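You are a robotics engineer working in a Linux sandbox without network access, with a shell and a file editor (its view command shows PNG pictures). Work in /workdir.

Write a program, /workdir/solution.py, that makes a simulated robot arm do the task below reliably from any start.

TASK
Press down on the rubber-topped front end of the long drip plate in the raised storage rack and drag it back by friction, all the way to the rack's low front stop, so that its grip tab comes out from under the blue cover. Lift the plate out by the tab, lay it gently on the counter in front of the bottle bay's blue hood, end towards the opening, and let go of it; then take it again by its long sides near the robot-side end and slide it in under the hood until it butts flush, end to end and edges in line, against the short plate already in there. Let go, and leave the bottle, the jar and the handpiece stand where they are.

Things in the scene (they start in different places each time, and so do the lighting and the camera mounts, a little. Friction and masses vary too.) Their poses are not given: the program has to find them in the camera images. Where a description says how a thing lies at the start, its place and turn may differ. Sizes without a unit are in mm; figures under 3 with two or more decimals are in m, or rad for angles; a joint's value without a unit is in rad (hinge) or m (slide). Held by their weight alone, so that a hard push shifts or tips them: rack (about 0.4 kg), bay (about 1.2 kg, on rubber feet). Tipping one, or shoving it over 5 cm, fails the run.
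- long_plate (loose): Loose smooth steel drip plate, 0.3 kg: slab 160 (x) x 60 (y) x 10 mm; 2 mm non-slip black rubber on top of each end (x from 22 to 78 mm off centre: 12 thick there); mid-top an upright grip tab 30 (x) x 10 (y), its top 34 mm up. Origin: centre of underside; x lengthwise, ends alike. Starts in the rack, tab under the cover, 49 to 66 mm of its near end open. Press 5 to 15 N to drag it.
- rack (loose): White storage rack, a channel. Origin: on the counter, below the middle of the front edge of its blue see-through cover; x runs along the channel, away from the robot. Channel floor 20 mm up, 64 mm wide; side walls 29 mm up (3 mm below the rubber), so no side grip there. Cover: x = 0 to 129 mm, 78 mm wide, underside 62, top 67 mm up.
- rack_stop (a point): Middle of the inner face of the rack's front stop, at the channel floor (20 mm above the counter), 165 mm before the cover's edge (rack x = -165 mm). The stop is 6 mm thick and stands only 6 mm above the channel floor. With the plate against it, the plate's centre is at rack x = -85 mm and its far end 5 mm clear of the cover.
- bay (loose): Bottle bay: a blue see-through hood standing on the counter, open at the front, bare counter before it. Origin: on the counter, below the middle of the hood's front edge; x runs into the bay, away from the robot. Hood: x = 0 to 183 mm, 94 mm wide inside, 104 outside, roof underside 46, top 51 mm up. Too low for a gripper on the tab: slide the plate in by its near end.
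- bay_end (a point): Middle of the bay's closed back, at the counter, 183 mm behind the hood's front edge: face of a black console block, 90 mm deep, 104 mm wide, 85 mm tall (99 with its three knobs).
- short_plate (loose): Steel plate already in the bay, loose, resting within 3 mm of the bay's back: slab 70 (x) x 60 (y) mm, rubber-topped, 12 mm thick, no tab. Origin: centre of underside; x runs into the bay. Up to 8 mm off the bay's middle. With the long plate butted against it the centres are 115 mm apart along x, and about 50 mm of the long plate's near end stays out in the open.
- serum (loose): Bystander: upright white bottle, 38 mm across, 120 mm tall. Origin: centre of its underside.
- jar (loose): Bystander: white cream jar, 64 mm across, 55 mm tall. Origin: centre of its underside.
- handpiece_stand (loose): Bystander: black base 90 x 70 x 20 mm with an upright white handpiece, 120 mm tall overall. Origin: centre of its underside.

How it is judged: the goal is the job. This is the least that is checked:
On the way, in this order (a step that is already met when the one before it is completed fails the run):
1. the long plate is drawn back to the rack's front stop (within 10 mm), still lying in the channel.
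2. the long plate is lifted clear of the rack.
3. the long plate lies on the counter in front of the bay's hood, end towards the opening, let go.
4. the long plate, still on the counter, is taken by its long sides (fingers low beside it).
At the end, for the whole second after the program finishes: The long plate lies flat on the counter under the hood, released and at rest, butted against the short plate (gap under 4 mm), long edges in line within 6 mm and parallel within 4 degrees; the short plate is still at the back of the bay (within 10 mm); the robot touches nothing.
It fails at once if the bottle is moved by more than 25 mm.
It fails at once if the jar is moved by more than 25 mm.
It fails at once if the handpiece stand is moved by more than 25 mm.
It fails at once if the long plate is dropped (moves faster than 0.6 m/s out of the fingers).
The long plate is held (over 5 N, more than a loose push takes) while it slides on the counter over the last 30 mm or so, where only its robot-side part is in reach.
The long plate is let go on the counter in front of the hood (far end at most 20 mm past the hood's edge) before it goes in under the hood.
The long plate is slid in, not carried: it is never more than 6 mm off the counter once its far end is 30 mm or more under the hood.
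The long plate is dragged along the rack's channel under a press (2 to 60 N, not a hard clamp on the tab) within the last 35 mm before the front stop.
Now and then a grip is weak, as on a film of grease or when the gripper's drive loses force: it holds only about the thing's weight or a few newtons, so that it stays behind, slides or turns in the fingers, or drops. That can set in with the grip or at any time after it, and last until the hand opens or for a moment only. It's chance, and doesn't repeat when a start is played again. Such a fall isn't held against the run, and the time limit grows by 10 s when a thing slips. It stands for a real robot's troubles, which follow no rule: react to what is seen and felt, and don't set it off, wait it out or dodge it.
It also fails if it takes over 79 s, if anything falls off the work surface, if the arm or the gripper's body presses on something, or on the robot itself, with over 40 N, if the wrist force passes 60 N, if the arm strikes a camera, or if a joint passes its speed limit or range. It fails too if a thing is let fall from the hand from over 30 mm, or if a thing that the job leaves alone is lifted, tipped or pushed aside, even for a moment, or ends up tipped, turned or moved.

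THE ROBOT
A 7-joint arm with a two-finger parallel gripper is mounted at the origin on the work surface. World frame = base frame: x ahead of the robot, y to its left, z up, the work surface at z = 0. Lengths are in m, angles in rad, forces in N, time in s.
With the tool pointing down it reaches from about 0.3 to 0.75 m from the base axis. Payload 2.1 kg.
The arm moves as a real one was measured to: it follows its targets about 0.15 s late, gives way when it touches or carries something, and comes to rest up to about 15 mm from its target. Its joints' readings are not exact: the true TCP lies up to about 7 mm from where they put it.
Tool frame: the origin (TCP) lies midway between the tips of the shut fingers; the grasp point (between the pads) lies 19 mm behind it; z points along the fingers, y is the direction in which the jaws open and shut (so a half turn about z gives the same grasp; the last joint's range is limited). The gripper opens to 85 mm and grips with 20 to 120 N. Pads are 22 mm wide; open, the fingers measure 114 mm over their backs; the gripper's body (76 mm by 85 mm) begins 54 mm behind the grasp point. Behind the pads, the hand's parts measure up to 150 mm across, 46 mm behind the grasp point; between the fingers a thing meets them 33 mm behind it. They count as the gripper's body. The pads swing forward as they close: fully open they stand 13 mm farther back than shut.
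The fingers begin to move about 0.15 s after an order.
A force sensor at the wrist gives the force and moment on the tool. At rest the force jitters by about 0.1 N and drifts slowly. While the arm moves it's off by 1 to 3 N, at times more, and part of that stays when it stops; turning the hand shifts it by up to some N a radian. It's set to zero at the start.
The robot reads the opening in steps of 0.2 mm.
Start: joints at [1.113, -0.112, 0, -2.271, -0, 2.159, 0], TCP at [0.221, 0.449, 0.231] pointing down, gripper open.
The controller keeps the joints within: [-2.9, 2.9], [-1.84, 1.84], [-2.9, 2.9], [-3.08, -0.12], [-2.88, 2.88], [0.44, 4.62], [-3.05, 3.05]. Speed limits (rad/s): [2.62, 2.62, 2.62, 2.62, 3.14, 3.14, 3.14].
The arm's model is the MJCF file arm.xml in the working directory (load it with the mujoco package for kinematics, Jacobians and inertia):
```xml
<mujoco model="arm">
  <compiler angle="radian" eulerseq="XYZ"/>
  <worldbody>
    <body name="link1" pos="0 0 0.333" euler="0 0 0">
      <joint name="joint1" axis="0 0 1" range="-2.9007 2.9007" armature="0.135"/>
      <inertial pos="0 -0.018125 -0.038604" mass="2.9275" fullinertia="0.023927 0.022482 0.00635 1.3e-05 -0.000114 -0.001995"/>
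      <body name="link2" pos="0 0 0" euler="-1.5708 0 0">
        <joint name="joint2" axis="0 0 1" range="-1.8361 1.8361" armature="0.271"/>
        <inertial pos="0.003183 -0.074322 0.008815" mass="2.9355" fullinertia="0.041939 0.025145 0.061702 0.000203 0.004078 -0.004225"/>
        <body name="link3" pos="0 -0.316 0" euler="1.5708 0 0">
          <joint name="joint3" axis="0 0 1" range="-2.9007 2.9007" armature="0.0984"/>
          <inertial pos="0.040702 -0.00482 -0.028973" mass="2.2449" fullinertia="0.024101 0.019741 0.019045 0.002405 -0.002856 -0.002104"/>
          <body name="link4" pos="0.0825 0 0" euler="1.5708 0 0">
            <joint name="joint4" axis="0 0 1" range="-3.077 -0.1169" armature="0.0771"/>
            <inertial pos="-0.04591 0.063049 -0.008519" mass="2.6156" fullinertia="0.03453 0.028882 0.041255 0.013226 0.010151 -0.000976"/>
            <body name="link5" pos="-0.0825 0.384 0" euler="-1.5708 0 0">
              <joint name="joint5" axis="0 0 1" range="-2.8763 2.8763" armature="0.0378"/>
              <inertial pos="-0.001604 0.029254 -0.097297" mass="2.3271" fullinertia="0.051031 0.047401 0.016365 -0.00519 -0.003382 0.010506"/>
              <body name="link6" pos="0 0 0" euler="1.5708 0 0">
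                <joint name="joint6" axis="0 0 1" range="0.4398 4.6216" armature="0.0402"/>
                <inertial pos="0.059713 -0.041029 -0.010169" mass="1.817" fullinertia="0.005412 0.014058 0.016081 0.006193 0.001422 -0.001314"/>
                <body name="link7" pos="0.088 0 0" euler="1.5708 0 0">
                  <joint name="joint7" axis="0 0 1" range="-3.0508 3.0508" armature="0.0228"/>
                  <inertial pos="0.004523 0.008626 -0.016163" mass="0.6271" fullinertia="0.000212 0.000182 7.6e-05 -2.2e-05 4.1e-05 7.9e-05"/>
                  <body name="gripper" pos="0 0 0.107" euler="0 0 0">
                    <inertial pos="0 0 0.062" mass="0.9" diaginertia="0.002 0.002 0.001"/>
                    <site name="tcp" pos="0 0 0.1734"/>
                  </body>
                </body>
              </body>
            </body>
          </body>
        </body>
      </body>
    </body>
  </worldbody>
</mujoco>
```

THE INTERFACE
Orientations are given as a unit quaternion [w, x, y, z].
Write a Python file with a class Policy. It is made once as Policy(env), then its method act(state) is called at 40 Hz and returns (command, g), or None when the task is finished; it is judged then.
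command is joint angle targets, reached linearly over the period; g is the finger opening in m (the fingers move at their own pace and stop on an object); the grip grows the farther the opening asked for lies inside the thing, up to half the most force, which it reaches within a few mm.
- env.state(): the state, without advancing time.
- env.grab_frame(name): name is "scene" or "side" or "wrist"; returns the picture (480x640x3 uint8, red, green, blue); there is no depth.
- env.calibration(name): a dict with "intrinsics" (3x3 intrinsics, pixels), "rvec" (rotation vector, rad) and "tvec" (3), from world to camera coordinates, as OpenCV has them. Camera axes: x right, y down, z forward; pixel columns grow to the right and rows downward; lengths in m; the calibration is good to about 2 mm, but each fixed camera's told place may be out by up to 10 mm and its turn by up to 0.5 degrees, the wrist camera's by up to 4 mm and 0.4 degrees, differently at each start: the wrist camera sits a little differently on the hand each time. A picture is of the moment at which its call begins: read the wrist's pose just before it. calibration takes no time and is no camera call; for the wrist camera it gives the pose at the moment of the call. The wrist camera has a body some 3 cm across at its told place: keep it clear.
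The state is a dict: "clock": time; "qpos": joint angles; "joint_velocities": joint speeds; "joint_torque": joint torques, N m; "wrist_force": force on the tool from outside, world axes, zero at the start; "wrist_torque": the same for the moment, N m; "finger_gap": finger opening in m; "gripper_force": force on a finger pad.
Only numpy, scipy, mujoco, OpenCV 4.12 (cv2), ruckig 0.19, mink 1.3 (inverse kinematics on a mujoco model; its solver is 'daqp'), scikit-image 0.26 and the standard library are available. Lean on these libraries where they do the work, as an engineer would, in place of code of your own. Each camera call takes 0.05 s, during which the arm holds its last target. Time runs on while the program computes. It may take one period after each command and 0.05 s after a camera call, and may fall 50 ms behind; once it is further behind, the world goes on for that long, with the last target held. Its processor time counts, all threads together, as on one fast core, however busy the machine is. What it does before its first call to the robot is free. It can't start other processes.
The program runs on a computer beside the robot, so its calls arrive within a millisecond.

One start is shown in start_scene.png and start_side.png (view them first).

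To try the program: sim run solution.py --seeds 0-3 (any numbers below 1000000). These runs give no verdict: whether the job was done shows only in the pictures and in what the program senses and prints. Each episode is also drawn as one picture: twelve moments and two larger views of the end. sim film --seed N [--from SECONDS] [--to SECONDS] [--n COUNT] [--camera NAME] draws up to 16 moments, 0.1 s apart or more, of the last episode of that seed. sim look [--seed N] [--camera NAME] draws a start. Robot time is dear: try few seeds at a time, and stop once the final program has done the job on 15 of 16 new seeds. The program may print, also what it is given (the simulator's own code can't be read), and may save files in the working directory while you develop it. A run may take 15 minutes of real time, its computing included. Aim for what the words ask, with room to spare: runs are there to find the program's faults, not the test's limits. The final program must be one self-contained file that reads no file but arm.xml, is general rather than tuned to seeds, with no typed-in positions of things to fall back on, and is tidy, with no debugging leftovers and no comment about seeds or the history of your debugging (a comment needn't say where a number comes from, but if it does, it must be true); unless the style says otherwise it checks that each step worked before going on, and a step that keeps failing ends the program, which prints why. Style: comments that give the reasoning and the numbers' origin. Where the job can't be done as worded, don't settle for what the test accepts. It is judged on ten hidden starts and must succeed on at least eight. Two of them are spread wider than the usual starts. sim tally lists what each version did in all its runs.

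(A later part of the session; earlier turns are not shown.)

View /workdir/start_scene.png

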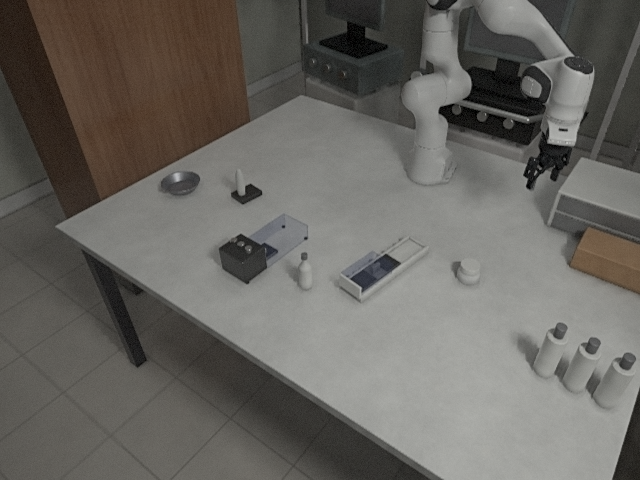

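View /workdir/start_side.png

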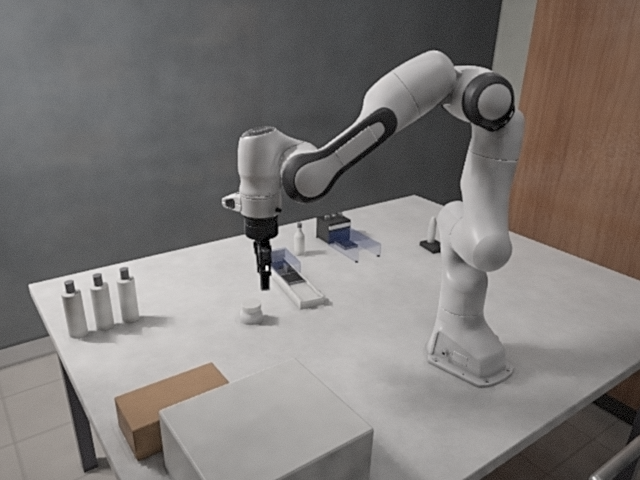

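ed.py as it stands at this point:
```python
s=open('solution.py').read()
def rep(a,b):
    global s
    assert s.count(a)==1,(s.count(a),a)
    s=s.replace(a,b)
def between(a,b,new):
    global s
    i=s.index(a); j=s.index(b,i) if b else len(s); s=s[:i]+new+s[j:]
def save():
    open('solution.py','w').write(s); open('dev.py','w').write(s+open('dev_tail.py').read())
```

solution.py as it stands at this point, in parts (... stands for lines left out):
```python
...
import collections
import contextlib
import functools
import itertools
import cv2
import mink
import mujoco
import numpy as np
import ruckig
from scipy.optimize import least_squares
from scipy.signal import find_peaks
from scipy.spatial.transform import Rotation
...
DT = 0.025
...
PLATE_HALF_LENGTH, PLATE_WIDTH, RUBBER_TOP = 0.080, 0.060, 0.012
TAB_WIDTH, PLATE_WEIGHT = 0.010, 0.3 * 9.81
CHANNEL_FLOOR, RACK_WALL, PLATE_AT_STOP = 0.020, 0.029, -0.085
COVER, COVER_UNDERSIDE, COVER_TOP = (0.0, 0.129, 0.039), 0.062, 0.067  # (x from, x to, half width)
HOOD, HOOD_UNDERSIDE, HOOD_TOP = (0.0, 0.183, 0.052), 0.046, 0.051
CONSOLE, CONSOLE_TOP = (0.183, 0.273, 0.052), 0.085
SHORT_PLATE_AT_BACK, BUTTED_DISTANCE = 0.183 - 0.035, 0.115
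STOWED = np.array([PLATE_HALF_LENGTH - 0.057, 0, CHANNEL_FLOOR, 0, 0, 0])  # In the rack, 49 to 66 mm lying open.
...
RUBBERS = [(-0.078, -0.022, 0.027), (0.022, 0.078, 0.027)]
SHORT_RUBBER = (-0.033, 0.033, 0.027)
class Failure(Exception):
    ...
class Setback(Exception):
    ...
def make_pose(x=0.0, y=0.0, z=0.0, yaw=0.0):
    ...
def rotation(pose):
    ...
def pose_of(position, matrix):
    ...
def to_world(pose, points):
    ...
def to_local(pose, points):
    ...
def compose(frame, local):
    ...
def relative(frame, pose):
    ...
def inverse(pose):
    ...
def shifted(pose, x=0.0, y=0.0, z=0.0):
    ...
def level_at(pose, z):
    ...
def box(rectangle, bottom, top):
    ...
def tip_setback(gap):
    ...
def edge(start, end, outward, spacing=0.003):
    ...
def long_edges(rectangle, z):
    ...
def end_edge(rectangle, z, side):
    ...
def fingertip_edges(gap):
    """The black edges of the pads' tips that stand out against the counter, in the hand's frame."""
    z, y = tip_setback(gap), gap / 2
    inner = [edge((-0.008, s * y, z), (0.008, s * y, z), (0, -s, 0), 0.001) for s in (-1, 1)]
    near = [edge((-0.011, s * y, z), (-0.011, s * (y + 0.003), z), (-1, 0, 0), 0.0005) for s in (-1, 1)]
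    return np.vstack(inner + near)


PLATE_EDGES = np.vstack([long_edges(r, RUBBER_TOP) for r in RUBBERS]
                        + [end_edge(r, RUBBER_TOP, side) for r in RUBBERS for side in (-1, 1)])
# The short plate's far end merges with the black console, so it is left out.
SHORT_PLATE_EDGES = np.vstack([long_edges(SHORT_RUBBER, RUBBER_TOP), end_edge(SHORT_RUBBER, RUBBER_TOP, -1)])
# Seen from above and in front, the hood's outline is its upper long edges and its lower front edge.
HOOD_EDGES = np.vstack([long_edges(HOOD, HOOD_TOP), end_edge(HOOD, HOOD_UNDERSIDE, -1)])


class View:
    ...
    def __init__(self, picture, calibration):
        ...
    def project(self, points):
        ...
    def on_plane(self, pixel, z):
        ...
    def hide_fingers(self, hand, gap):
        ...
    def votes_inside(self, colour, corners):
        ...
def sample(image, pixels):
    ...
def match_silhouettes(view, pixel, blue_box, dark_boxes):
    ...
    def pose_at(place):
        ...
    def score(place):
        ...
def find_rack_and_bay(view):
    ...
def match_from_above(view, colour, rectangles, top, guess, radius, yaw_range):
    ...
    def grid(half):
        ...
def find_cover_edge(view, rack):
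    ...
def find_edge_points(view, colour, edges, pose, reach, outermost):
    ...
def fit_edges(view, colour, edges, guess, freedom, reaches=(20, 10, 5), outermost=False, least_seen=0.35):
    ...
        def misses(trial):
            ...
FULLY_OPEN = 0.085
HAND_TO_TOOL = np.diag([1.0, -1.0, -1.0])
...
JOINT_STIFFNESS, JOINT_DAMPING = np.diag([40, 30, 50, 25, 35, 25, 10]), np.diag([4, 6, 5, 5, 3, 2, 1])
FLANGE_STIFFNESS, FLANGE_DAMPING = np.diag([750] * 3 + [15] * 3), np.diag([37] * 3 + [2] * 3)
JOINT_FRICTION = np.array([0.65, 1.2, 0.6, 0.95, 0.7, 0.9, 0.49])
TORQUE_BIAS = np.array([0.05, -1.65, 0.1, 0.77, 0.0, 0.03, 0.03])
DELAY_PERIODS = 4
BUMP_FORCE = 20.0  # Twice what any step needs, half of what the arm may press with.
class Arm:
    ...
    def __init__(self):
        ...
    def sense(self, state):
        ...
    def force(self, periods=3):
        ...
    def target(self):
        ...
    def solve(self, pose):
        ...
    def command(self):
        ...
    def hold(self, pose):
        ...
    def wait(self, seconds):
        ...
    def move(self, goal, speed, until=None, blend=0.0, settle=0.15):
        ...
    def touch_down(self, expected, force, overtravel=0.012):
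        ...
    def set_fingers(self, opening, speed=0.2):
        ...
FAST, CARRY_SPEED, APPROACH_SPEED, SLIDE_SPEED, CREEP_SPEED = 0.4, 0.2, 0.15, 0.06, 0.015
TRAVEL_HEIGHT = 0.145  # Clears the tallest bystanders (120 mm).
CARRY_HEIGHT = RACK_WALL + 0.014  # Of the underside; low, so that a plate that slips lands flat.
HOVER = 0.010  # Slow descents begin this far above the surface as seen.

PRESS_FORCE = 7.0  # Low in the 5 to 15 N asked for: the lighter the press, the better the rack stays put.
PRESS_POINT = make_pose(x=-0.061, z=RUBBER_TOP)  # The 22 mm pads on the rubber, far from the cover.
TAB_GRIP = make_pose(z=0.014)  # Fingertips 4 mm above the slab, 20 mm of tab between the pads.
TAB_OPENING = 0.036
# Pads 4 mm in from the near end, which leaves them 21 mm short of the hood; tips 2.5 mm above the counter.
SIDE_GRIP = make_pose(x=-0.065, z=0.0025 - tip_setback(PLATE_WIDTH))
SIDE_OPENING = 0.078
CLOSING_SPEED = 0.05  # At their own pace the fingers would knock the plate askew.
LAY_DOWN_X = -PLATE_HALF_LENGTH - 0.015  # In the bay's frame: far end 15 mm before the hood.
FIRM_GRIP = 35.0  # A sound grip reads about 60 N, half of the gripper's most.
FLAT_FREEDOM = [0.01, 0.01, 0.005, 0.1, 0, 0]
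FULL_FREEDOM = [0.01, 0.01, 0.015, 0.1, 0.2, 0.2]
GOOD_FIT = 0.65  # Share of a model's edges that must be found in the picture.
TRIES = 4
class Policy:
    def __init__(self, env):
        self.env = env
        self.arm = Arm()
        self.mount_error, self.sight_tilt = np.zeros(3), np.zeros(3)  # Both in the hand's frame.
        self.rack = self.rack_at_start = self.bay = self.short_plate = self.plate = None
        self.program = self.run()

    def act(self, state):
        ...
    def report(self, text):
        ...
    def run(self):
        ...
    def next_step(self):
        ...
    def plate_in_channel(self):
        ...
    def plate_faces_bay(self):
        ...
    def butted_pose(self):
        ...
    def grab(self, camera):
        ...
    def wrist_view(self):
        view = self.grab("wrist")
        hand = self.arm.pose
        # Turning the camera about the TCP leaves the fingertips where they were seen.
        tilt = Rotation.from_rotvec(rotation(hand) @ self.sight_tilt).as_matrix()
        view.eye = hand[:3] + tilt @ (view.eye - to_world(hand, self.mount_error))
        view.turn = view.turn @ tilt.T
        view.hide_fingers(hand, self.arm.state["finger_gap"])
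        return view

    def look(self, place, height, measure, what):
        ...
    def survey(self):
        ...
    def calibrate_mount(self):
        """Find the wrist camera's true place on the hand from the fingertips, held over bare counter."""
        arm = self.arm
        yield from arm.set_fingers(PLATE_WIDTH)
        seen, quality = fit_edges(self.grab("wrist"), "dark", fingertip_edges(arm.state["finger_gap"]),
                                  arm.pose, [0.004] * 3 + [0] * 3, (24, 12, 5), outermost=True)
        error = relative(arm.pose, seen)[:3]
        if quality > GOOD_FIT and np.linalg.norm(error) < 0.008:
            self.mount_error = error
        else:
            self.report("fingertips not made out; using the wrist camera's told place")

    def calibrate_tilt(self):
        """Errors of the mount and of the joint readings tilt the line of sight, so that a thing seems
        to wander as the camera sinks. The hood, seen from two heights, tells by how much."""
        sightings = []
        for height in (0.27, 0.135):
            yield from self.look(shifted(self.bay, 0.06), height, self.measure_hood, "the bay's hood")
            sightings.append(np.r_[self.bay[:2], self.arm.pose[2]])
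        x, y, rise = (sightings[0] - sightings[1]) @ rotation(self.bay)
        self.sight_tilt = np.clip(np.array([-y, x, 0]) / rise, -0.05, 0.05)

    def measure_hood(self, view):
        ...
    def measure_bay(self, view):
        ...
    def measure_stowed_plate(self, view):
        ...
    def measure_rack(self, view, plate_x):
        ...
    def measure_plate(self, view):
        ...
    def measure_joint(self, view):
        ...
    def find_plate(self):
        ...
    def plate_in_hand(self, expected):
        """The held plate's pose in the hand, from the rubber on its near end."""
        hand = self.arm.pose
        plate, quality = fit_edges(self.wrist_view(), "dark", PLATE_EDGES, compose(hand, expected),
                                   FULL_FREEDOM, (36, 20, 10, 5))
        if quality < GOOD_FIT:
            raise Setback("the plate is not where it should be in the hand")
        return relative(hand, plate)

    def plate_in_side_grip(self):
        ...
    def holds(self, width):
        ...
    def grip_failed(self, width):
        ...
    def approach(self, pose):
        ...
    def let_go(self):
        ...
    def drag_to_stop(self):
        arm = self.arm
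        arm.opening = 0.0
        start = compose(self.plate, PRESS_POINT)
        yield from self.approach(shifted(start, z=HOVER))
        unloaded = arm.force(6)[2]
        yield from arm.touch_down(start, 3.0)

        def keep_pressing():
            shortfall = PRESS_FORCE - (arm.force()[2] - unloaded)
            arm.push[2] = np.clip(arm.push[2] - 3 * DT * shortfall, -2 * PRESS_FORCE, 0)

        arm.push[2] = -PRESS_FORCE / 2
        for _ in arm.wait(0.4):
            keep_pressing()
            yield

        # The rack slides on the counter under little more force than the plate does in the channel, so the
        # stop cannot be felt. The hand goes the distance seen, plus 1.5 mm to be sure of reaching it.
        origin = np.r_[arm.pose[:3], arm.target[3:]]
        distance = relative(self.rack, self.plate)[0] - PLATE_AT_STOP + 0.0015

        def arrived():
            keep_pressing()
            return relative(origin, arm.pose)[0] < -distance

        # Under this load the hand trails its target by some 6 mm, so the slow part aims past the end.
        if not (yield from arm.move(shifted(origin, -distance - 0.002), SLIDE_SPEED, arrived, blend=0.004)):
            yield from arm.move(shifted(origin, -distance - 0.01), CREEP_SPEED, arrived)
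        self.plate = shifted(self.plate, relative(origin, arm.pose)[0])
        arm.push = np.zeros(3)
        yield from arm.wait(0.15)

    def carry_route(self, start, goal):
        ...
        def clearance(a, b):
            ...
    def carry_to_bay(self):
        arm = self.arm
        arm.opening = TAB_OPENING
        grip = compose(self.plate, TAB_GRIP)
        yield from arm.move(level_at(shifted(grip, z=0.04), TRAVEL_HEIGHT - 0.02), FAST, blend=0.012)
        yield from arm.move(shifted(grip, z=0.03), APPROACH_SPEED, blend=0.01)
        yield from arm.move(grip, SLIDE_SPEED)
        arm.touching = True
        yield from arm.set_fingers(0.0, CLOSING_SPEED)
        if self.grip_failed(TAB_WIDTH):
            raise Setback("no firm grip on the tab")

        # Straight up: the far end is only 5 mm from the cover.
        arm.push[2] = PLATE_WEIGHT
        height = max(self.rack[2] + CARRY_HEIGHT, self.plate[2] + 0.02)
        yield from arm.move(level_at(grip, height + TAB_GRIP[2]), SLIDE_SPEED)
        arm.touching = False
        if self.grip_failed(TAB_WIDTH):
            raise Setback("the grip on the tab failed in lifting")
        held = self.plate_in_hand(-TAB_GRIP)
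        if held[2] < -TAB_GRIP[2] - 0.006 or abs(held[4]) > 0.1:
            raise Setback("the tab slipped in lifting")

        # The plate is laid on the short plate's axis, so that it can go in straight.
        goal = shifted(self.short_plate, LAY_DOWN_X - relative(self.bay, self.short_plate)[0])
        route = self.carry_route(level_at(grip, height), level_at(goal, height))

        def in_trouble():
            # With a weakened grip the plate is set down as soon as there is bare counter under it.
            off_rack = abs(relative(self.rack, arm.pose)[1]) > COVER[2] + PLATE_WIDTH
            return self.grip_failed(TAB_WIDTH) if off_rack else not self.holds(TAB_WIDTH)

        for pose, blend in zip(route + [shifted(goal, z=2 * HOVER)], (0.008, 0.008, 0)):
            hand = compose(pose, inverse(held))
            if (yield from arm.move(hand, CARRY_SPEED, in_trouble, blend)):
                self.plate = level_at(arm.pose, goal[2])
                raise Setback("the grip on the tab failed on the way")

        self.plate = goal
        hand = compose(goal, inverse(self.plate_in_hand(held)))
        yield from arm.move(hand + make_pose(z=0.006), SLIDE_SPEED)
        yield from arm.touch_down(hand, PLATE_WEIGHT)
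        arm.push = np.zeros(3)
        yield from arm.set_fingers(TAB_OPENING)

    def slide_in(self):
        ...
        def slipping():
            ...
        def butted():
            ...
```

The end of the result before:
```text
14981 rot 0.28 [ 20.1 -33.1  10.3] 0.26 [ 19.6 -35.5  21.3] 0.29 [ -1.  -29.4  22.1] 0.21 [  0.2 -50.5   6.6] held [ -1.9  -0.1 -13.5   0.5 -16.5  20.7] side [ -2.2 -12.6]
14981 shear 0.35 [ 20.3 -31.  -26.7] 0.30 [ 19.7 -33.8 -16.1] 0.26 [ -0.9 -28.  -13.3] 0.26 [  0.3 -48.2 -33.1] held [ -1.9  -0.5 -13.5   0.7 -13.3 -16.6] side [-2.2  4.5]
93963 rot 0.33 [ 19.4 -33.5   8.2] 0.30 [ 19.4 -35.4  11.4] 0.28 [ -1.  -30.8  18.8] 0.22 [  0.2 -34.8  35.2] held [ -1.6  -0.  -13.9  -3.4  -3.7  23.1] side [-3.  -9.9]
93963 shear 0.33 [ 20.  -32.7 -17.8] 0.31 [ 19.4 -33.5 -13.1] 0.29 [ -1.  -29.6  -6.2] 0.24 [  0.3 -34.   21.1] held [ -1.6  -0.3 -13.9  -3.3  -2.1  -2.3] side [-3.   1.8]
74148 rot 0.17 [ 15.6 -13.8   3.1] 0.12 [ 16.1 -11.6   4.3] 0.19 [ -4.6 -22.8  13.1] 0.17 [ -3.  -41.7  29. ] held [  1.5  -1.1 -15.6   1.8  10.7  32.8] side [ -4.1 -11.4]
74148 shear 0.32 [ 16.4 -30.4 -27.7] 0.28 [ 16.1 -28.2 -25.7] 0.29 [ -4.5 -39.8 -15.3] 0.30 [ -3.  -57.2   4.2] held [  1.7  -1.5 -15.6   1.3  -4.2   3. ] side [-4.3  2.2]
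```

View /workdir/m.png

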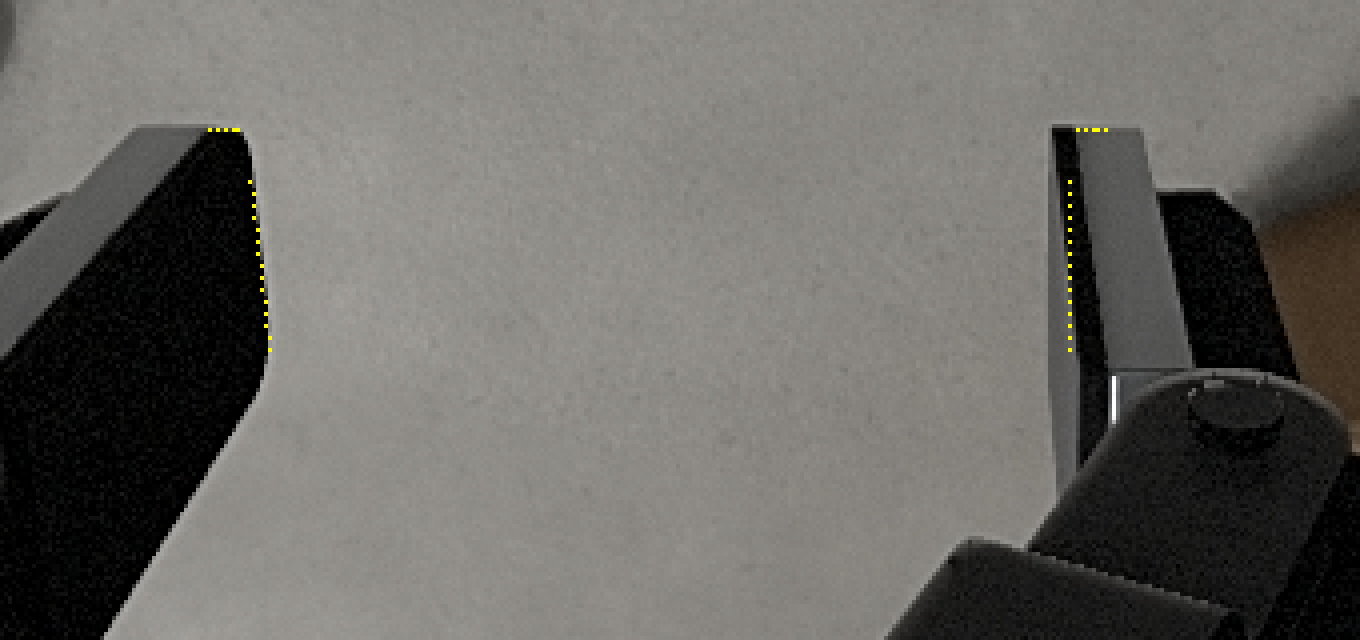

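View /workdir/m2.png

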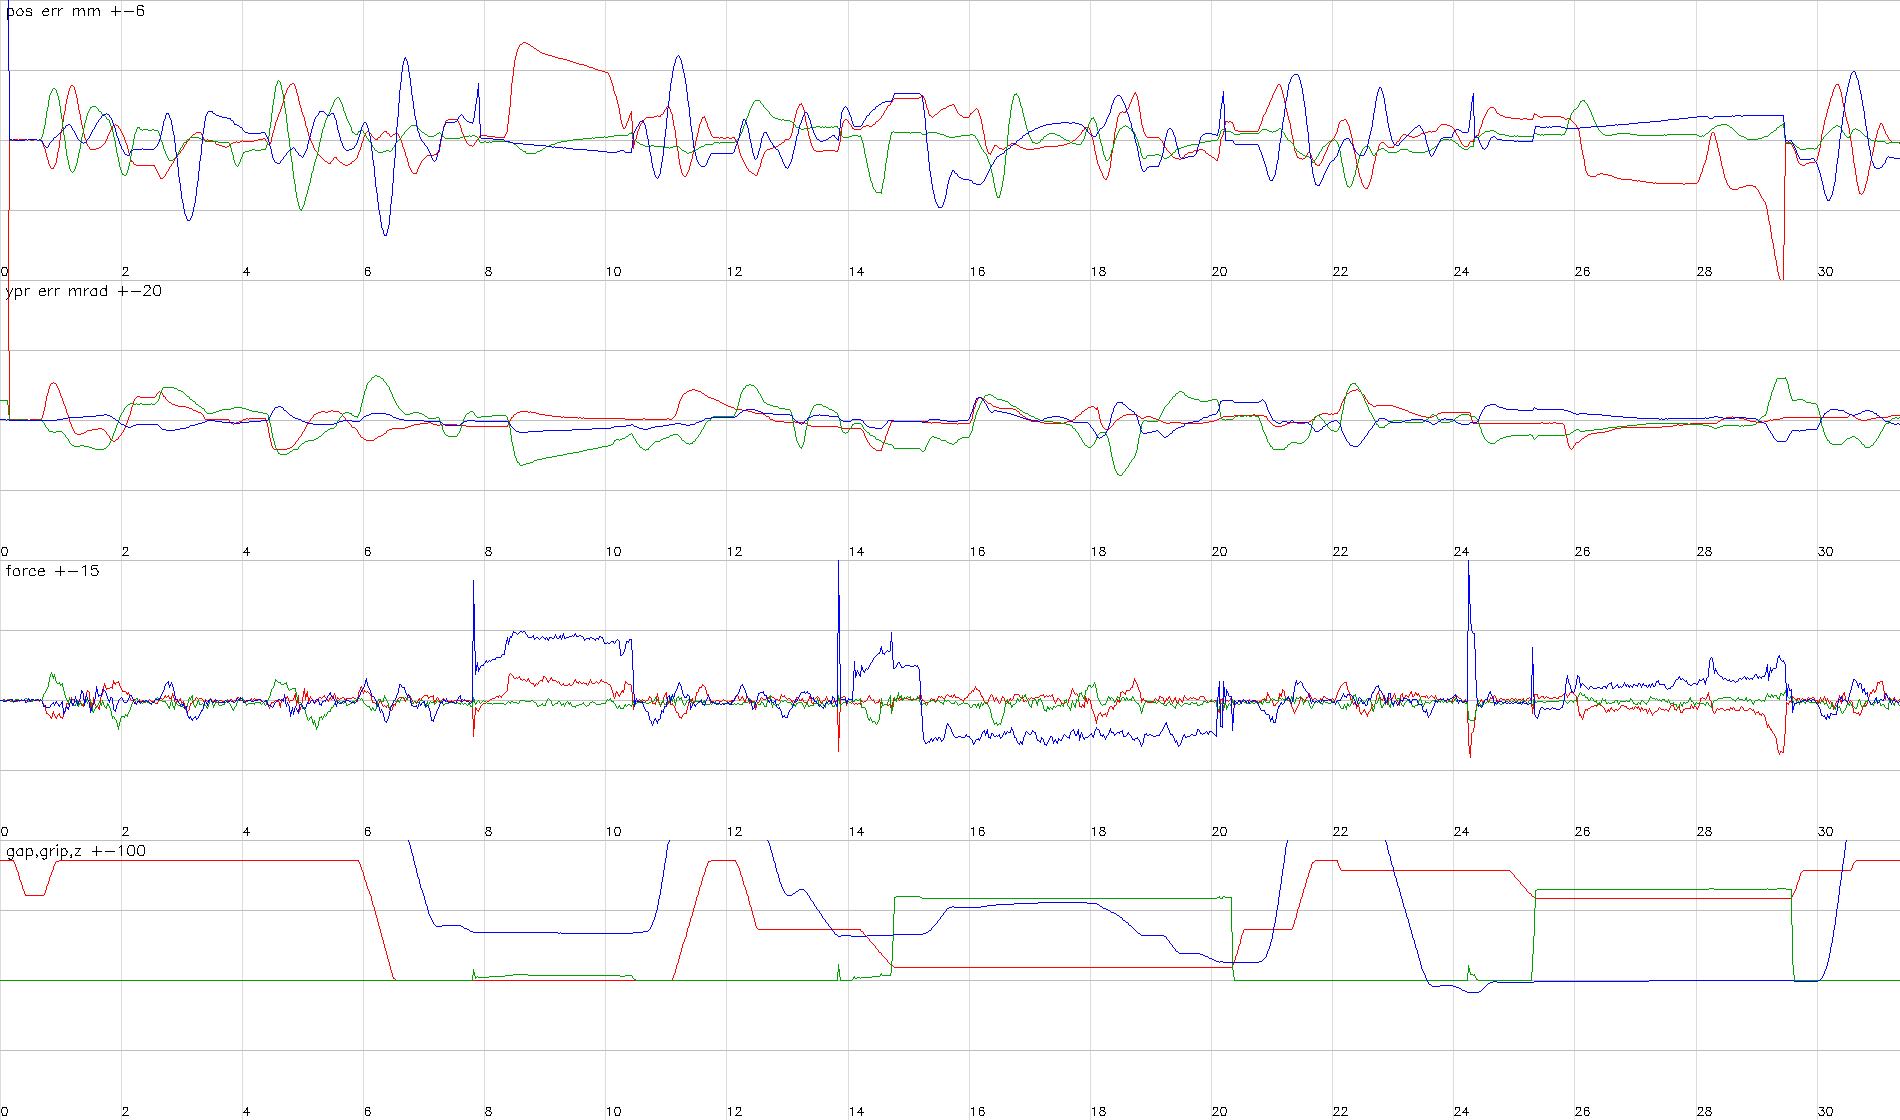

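```bash
cd /workdir; python - <<'E'
from ed import *
between("        # Turning the camera about","        view.hide_fingers(hand",'''        # The tilt is undone by a shear about the TCP, which leaves the fingertips and level things as seen.
        shear = np.eye(3)
        shear[:, 2] += rotation(level_at(hand, 0)) @ self.sight_tilt
        view.eye = hand[:3] + shear @ (view.eye - to_world(hand, self.mount_error))
        view.turn = view.turn @ np.linalg.inv(shear)
''')
rep("np.array([-y, x, 0]) / rise, -0.05, 0.05","np.array([x, y, 0]) / rise, -0.06, 0.06")
between('''    """The black edges of the pads''',"PLATE_EDGES =",'''    """The pads' black edges that stand out against the counter when nearly shut, in the hand's frame.

    The camera then sees the inner face of one pad only; the other's would shine at a grazing angle.
    """
    z, y = tip_setback(gap), gap / 2
    return np.vstack([edge((-0.008, -y, z), (0.008, -y, z), (0, 1, 0), 0.001),
                      edge((-0.011, y, z + 0.001), (-0.011, y, z + 0.017), (0, -1, 0), 0.001)]
                     + [edge((-0.011, s * y, z), (-0.011, s * (y + 0.003), z), (-1, 0, 0), 0.0005) for s in (-1, 1)])


''')
rep("arm.set_fingers(PLATE_WIDTH)\n","arm.set_fingers(0.03)\n")
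rep("TAB_GRIP = make_pose(z=0.014)  # Fingertips 4 mm above the slab, 20 mm of tab between the pads.","TAB_GRIP = make_pose(z=0.015)  # Fingertips 5 mm above the slab, 19 mm of tab between the pads.")
rep("        yield from arm.touch_down(start, 3.0)\n","        yield from arm.touch_down(start, 3.0)\n        self.felt_above_seen = arm.pose[2] - start[2]\n")
rep("        self.program = self.run()","        self.felt_above_seen = 0.0\n        self.program = self.run()")
rep("grip = compose(self.plate, TAB_GRIP)\n","grip = compose(self.plate, TAB_GRIP) + make_pose(z=self.felt_above_seen)\n")
rep("""FULL_FREEDOM, (36, 20, 10, 5))""","""FULL_FREEDOM[:5] + [0], (36, 20, 10, 5))""")
rep("from the rubber on its near end.","from the rubber on its near end. The pads allow it no roll.")
rep("make_pose(z=0.006), SLIDE_SPEED","make_pose(z=self.felt_above_seen + 0.005), SLIDE_SPEED")
save()
E
sim run dev.py --seeds 3-5
mkdir -p looks; for s in $(seq 100 139); do f=$(sim look --seed $s | sed 's/picture: //'); cp $f looks/$s.png; done
cat > v9.py <<'E'
from solution import *
import pickle,glob
np.set_printoptions(precision=2,suppress=True)
ref,c=pickle.load(open(sorted(glob.glob('d/s*.pkl'))[0],'rb'))['scene']; T=[]
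for f in sorted(glob.glob('looks/*')):
    im=cv2.imread(f); v=View(im[...,::-1],c); r=find_rack_and_bay(v)
    if r is None: print(f,'none')
    else:
        for p,B in ((r[0],box((-.171,.129,.039),.029,.029)),(r[1],box(HOOD,0,.051)),(r[1],box(CONSOLE,0,.085))): cv2.polylines(im,[cv2.convexHull(v.project(to_world(p,B)).astype('i4'))],1,(0,0,255))
    T.append(im[140:380,150:540])
cv2.imwrite('m.png',np.vstack([np.hstack(T[i:i+5]) for i in range(0,len(T),5)]))
E
python v9.py
```

View /workdir/m.png

```text
seed 3: ran (33.4 s, 0.07 s of it while the program computed)
  peaks (forces smoothed over 0.04 s; joint_speed as a share of its limit): {'wrist_N': 11.19, 'joint_speed': 0.37}
  printed:
    id 74148
       rack [ 632.1 -126.     0.8    3.7] inrack [14.5] plate [ 646.6 -125.9   20.8    3.7    0.     0. ] vs goal [ 110.7 -259.    19.5  176.3] short [145.1   4.7   0.   -6.6]
      6.0 s  drag to stop, try 1
       touch [-0.3  0.2  1.1 -0.9  1.1 -0.1]
       rack [ 633.6 -125.3   -0.5    5.8] inrack [-87.5] plate [ 546.2 -125.8   19.5    5.8    0.     0. ] vs goal [  11.7 -276.2   18.2  178.4] short [145.1   4.7   0.   -6.6]
     12.4 s  carry to bay, try 1
       held [  2.6  -0.2 -15.9   1.1 -12.8   0. ]
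       held [  2.7  -0.3 -16.2   1.5  -6.2  -0. ]
       touch [ 0.5 -0.1 -1.9  0.7 -1.   2.1]
       rack [ 633.6 -125.3   -0.5    5.8] inrack [-171.5] plate [ 460.4  170.6   -1.4 -179.5    0.     0. ] vs goal [-123.7    1.    -2.7   -6.9] short [145.1   4.7   0.   -6.6]
     22.4 s  slide in, try 1
       touch [ 0.3 -0.2  2.5  0.2  0.7 -0.5]
       side [61.9 -0.8  2.6 -4.1]
       rack [ 633.6 -125.3   -0.5    5.8] inrack [-47.5] plate [ 584.5  148.6   -0.8 -176.6    0.     0. ] vs goal [-0.5  1.1  0.  -3.3] short [148.    4.2  -2.2  -7.2]
     32.0 s  done: the plates are butted and in line
       mount [1.2 0.2 3. ] tilt [ 16.3 -30.2] bay [ 551.4  147.9    1.3 -166.1] q 1:1.00 2:1.00 3:0.99 4:0.98 4:0.90 5:1.00 6:1.00 7:1.00 8:1.00 9:0.88 10:1.00 11:0.94 11:0.93
seed 4: ran (35.48 s, 0.06 s of it while the program computed)
  peaks (forces smoothed over 0.04 s; joint_speed as a share of its limit): {'wrist_N': 10.76, 'joint_speed': 0.54}
  printed:
    id 09206
       rack [ 566.5  274.1    2.5 -193.9] inrack [24.] plate [ 590.1  269.5   22.5 -193.9    0.     0. ] vs goal [-97.2 472.6  19.3 -54.7] short [145.1   8.6   0.   16.7]
      7.4 s  drag to stop, try 1
       touch [-0.3 -0.1 -0.6  1.   0.8 -0.3]
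       rack [ 566.1  274.5    0.7 -195. ] inrack [-86.1] plate [ 481.7  291.2   20.7 -195.     0.     0. ] vs goal [-207.6  479.1   17.5  -55.9] short [145.1   8.6   0.   16.7]
     14.1 s  carry to bay, try 1
       held [ -2.4   0.1 -14.6   1.5  -8.8   0. ]
       held [ -1.9   0.2 -11.3   3.2 -58.7  -0. ]
       touch [ 0.9 -0.5  3.7  0.9 -2.2 -0.5]
       rack [ 566.1  274.5    0.7 -195. ] inrack [23.7] plate [ 497.7 -193.9    0.9 -143.6    0.     0. ] vs goal [-124.4    0.9   -2.3   -4.4] short [145.1   8.6   0.   16.7]
     24.4 s  slide in, try 1
       touch [ 0.  -0.3  0.6  1.   0.5 -0.3]
       side [63.8  0.1  2.6  4.6]
       rack [ 566.1  274.5    0.7 -195. ] inrack [151.1] plate [ 624.1 -211.5    1.6 -151.8    0.     0. ] vs goal [ 0.8 -0.2  0.   0.6] short [147.5   8.3  -1.7   3.5]
     34.1 s  done: the plates are butted and in line
       mount [ 1.4 -0.1 -3.3] tilt [  1.4 -34.4] bay [ 590.  -214.     3.2 -155.8] q 1:1.00 2:0.97 3:0.94 4:0.95 4:1.00 5:0.90 6:0.91 7:1.00 8:0.97 9:0.99 10:1.00 11:0.93 11:1.00
seed 5: ran (35.68 s, 0.05 s of it while the program computed)
  peaks (forces smoothed over 0.04 s; joint_speed as a share of its limit): {'wrist_N': 8.76, 'joint_speed': 0.42}
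  printed:
    id 30718
       rack [ 522.6 -265.5   -0.2 -117.3] inrack [32.5] plate [ 554.9 -269.3   19.8 -117.3    0.     0. ] vs goal [  68.  -527.1   18.    99.3] short [145.7   7.3   0.   -0.4]
      6.7 s  drag to stop, try 1
       touch [-0.4 -0.3  1.9  0.5  1.   0.4]
       rack [ 522.7 -265.1   -0.5 -126.1] inrack [-86.5] plate [ 436.9 -254.2   19.5 -126.1    0.     0. ] vs goal [ -50.5 -537.7   17.7   90.5] short [145.7   7.3   0.   -0.4]
     13.6 s  carry to bay, try 1
       held [  3.7  -0.3 -17.2  -2.1   3.3  -0. ]
       held [  3.7  -0.3 -17.3  -3.    7.4  -0. ]
       touch [ 0.6  0.1 -2.5  0.7 -0.4  1.1]
       rack [ 522.7 -265.1   -0.5 -126.1] inrack [-111.9] plate [ 480.   288.3   -0.7 -221.9    0.     0. ] vs goal [-124.9    1.4   -2.5   -5.3] short [145.7   7.3   0.   -0.4]
     24.6 s  slide in, try 1
       touch [ 0.5 -0.3  2.1  0.4  0.2 -0.7]
       side [ 62.6  -1.4   2.6 -13.1]
       rack [ 522.7 -265.1   -0.5 -126.1] inrack [14.2] plate [ 603.7  261.    -0.6 -222.1    0.     0. ] vs goal [-0.6  1.   0.   2.1] short [148.1   6.7  -2.4  -8. ]
     34.3 s  done: the plates are butted and in line
       mount [-1.2  1.2 -0.9] tilt [ 19.7 -24.3] bay [ 570.1  259.5    1.8 -216.2] q 1:1.00 2:1.00 3:1.00 4:0.98 4:1.00 5:0.97 6:1.00 7:1.00 8:1.00 9:0.88 10:1.00 11:0.86 11:1.00
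seed 3 drawn, picture: /workdir/pics/film_24_3.png
seed 4 drawn, picture: /workdir/pics/film_24_4.png
seed 5 drawn, picture: /workdir/pics/film_24_5.png
3 run
```

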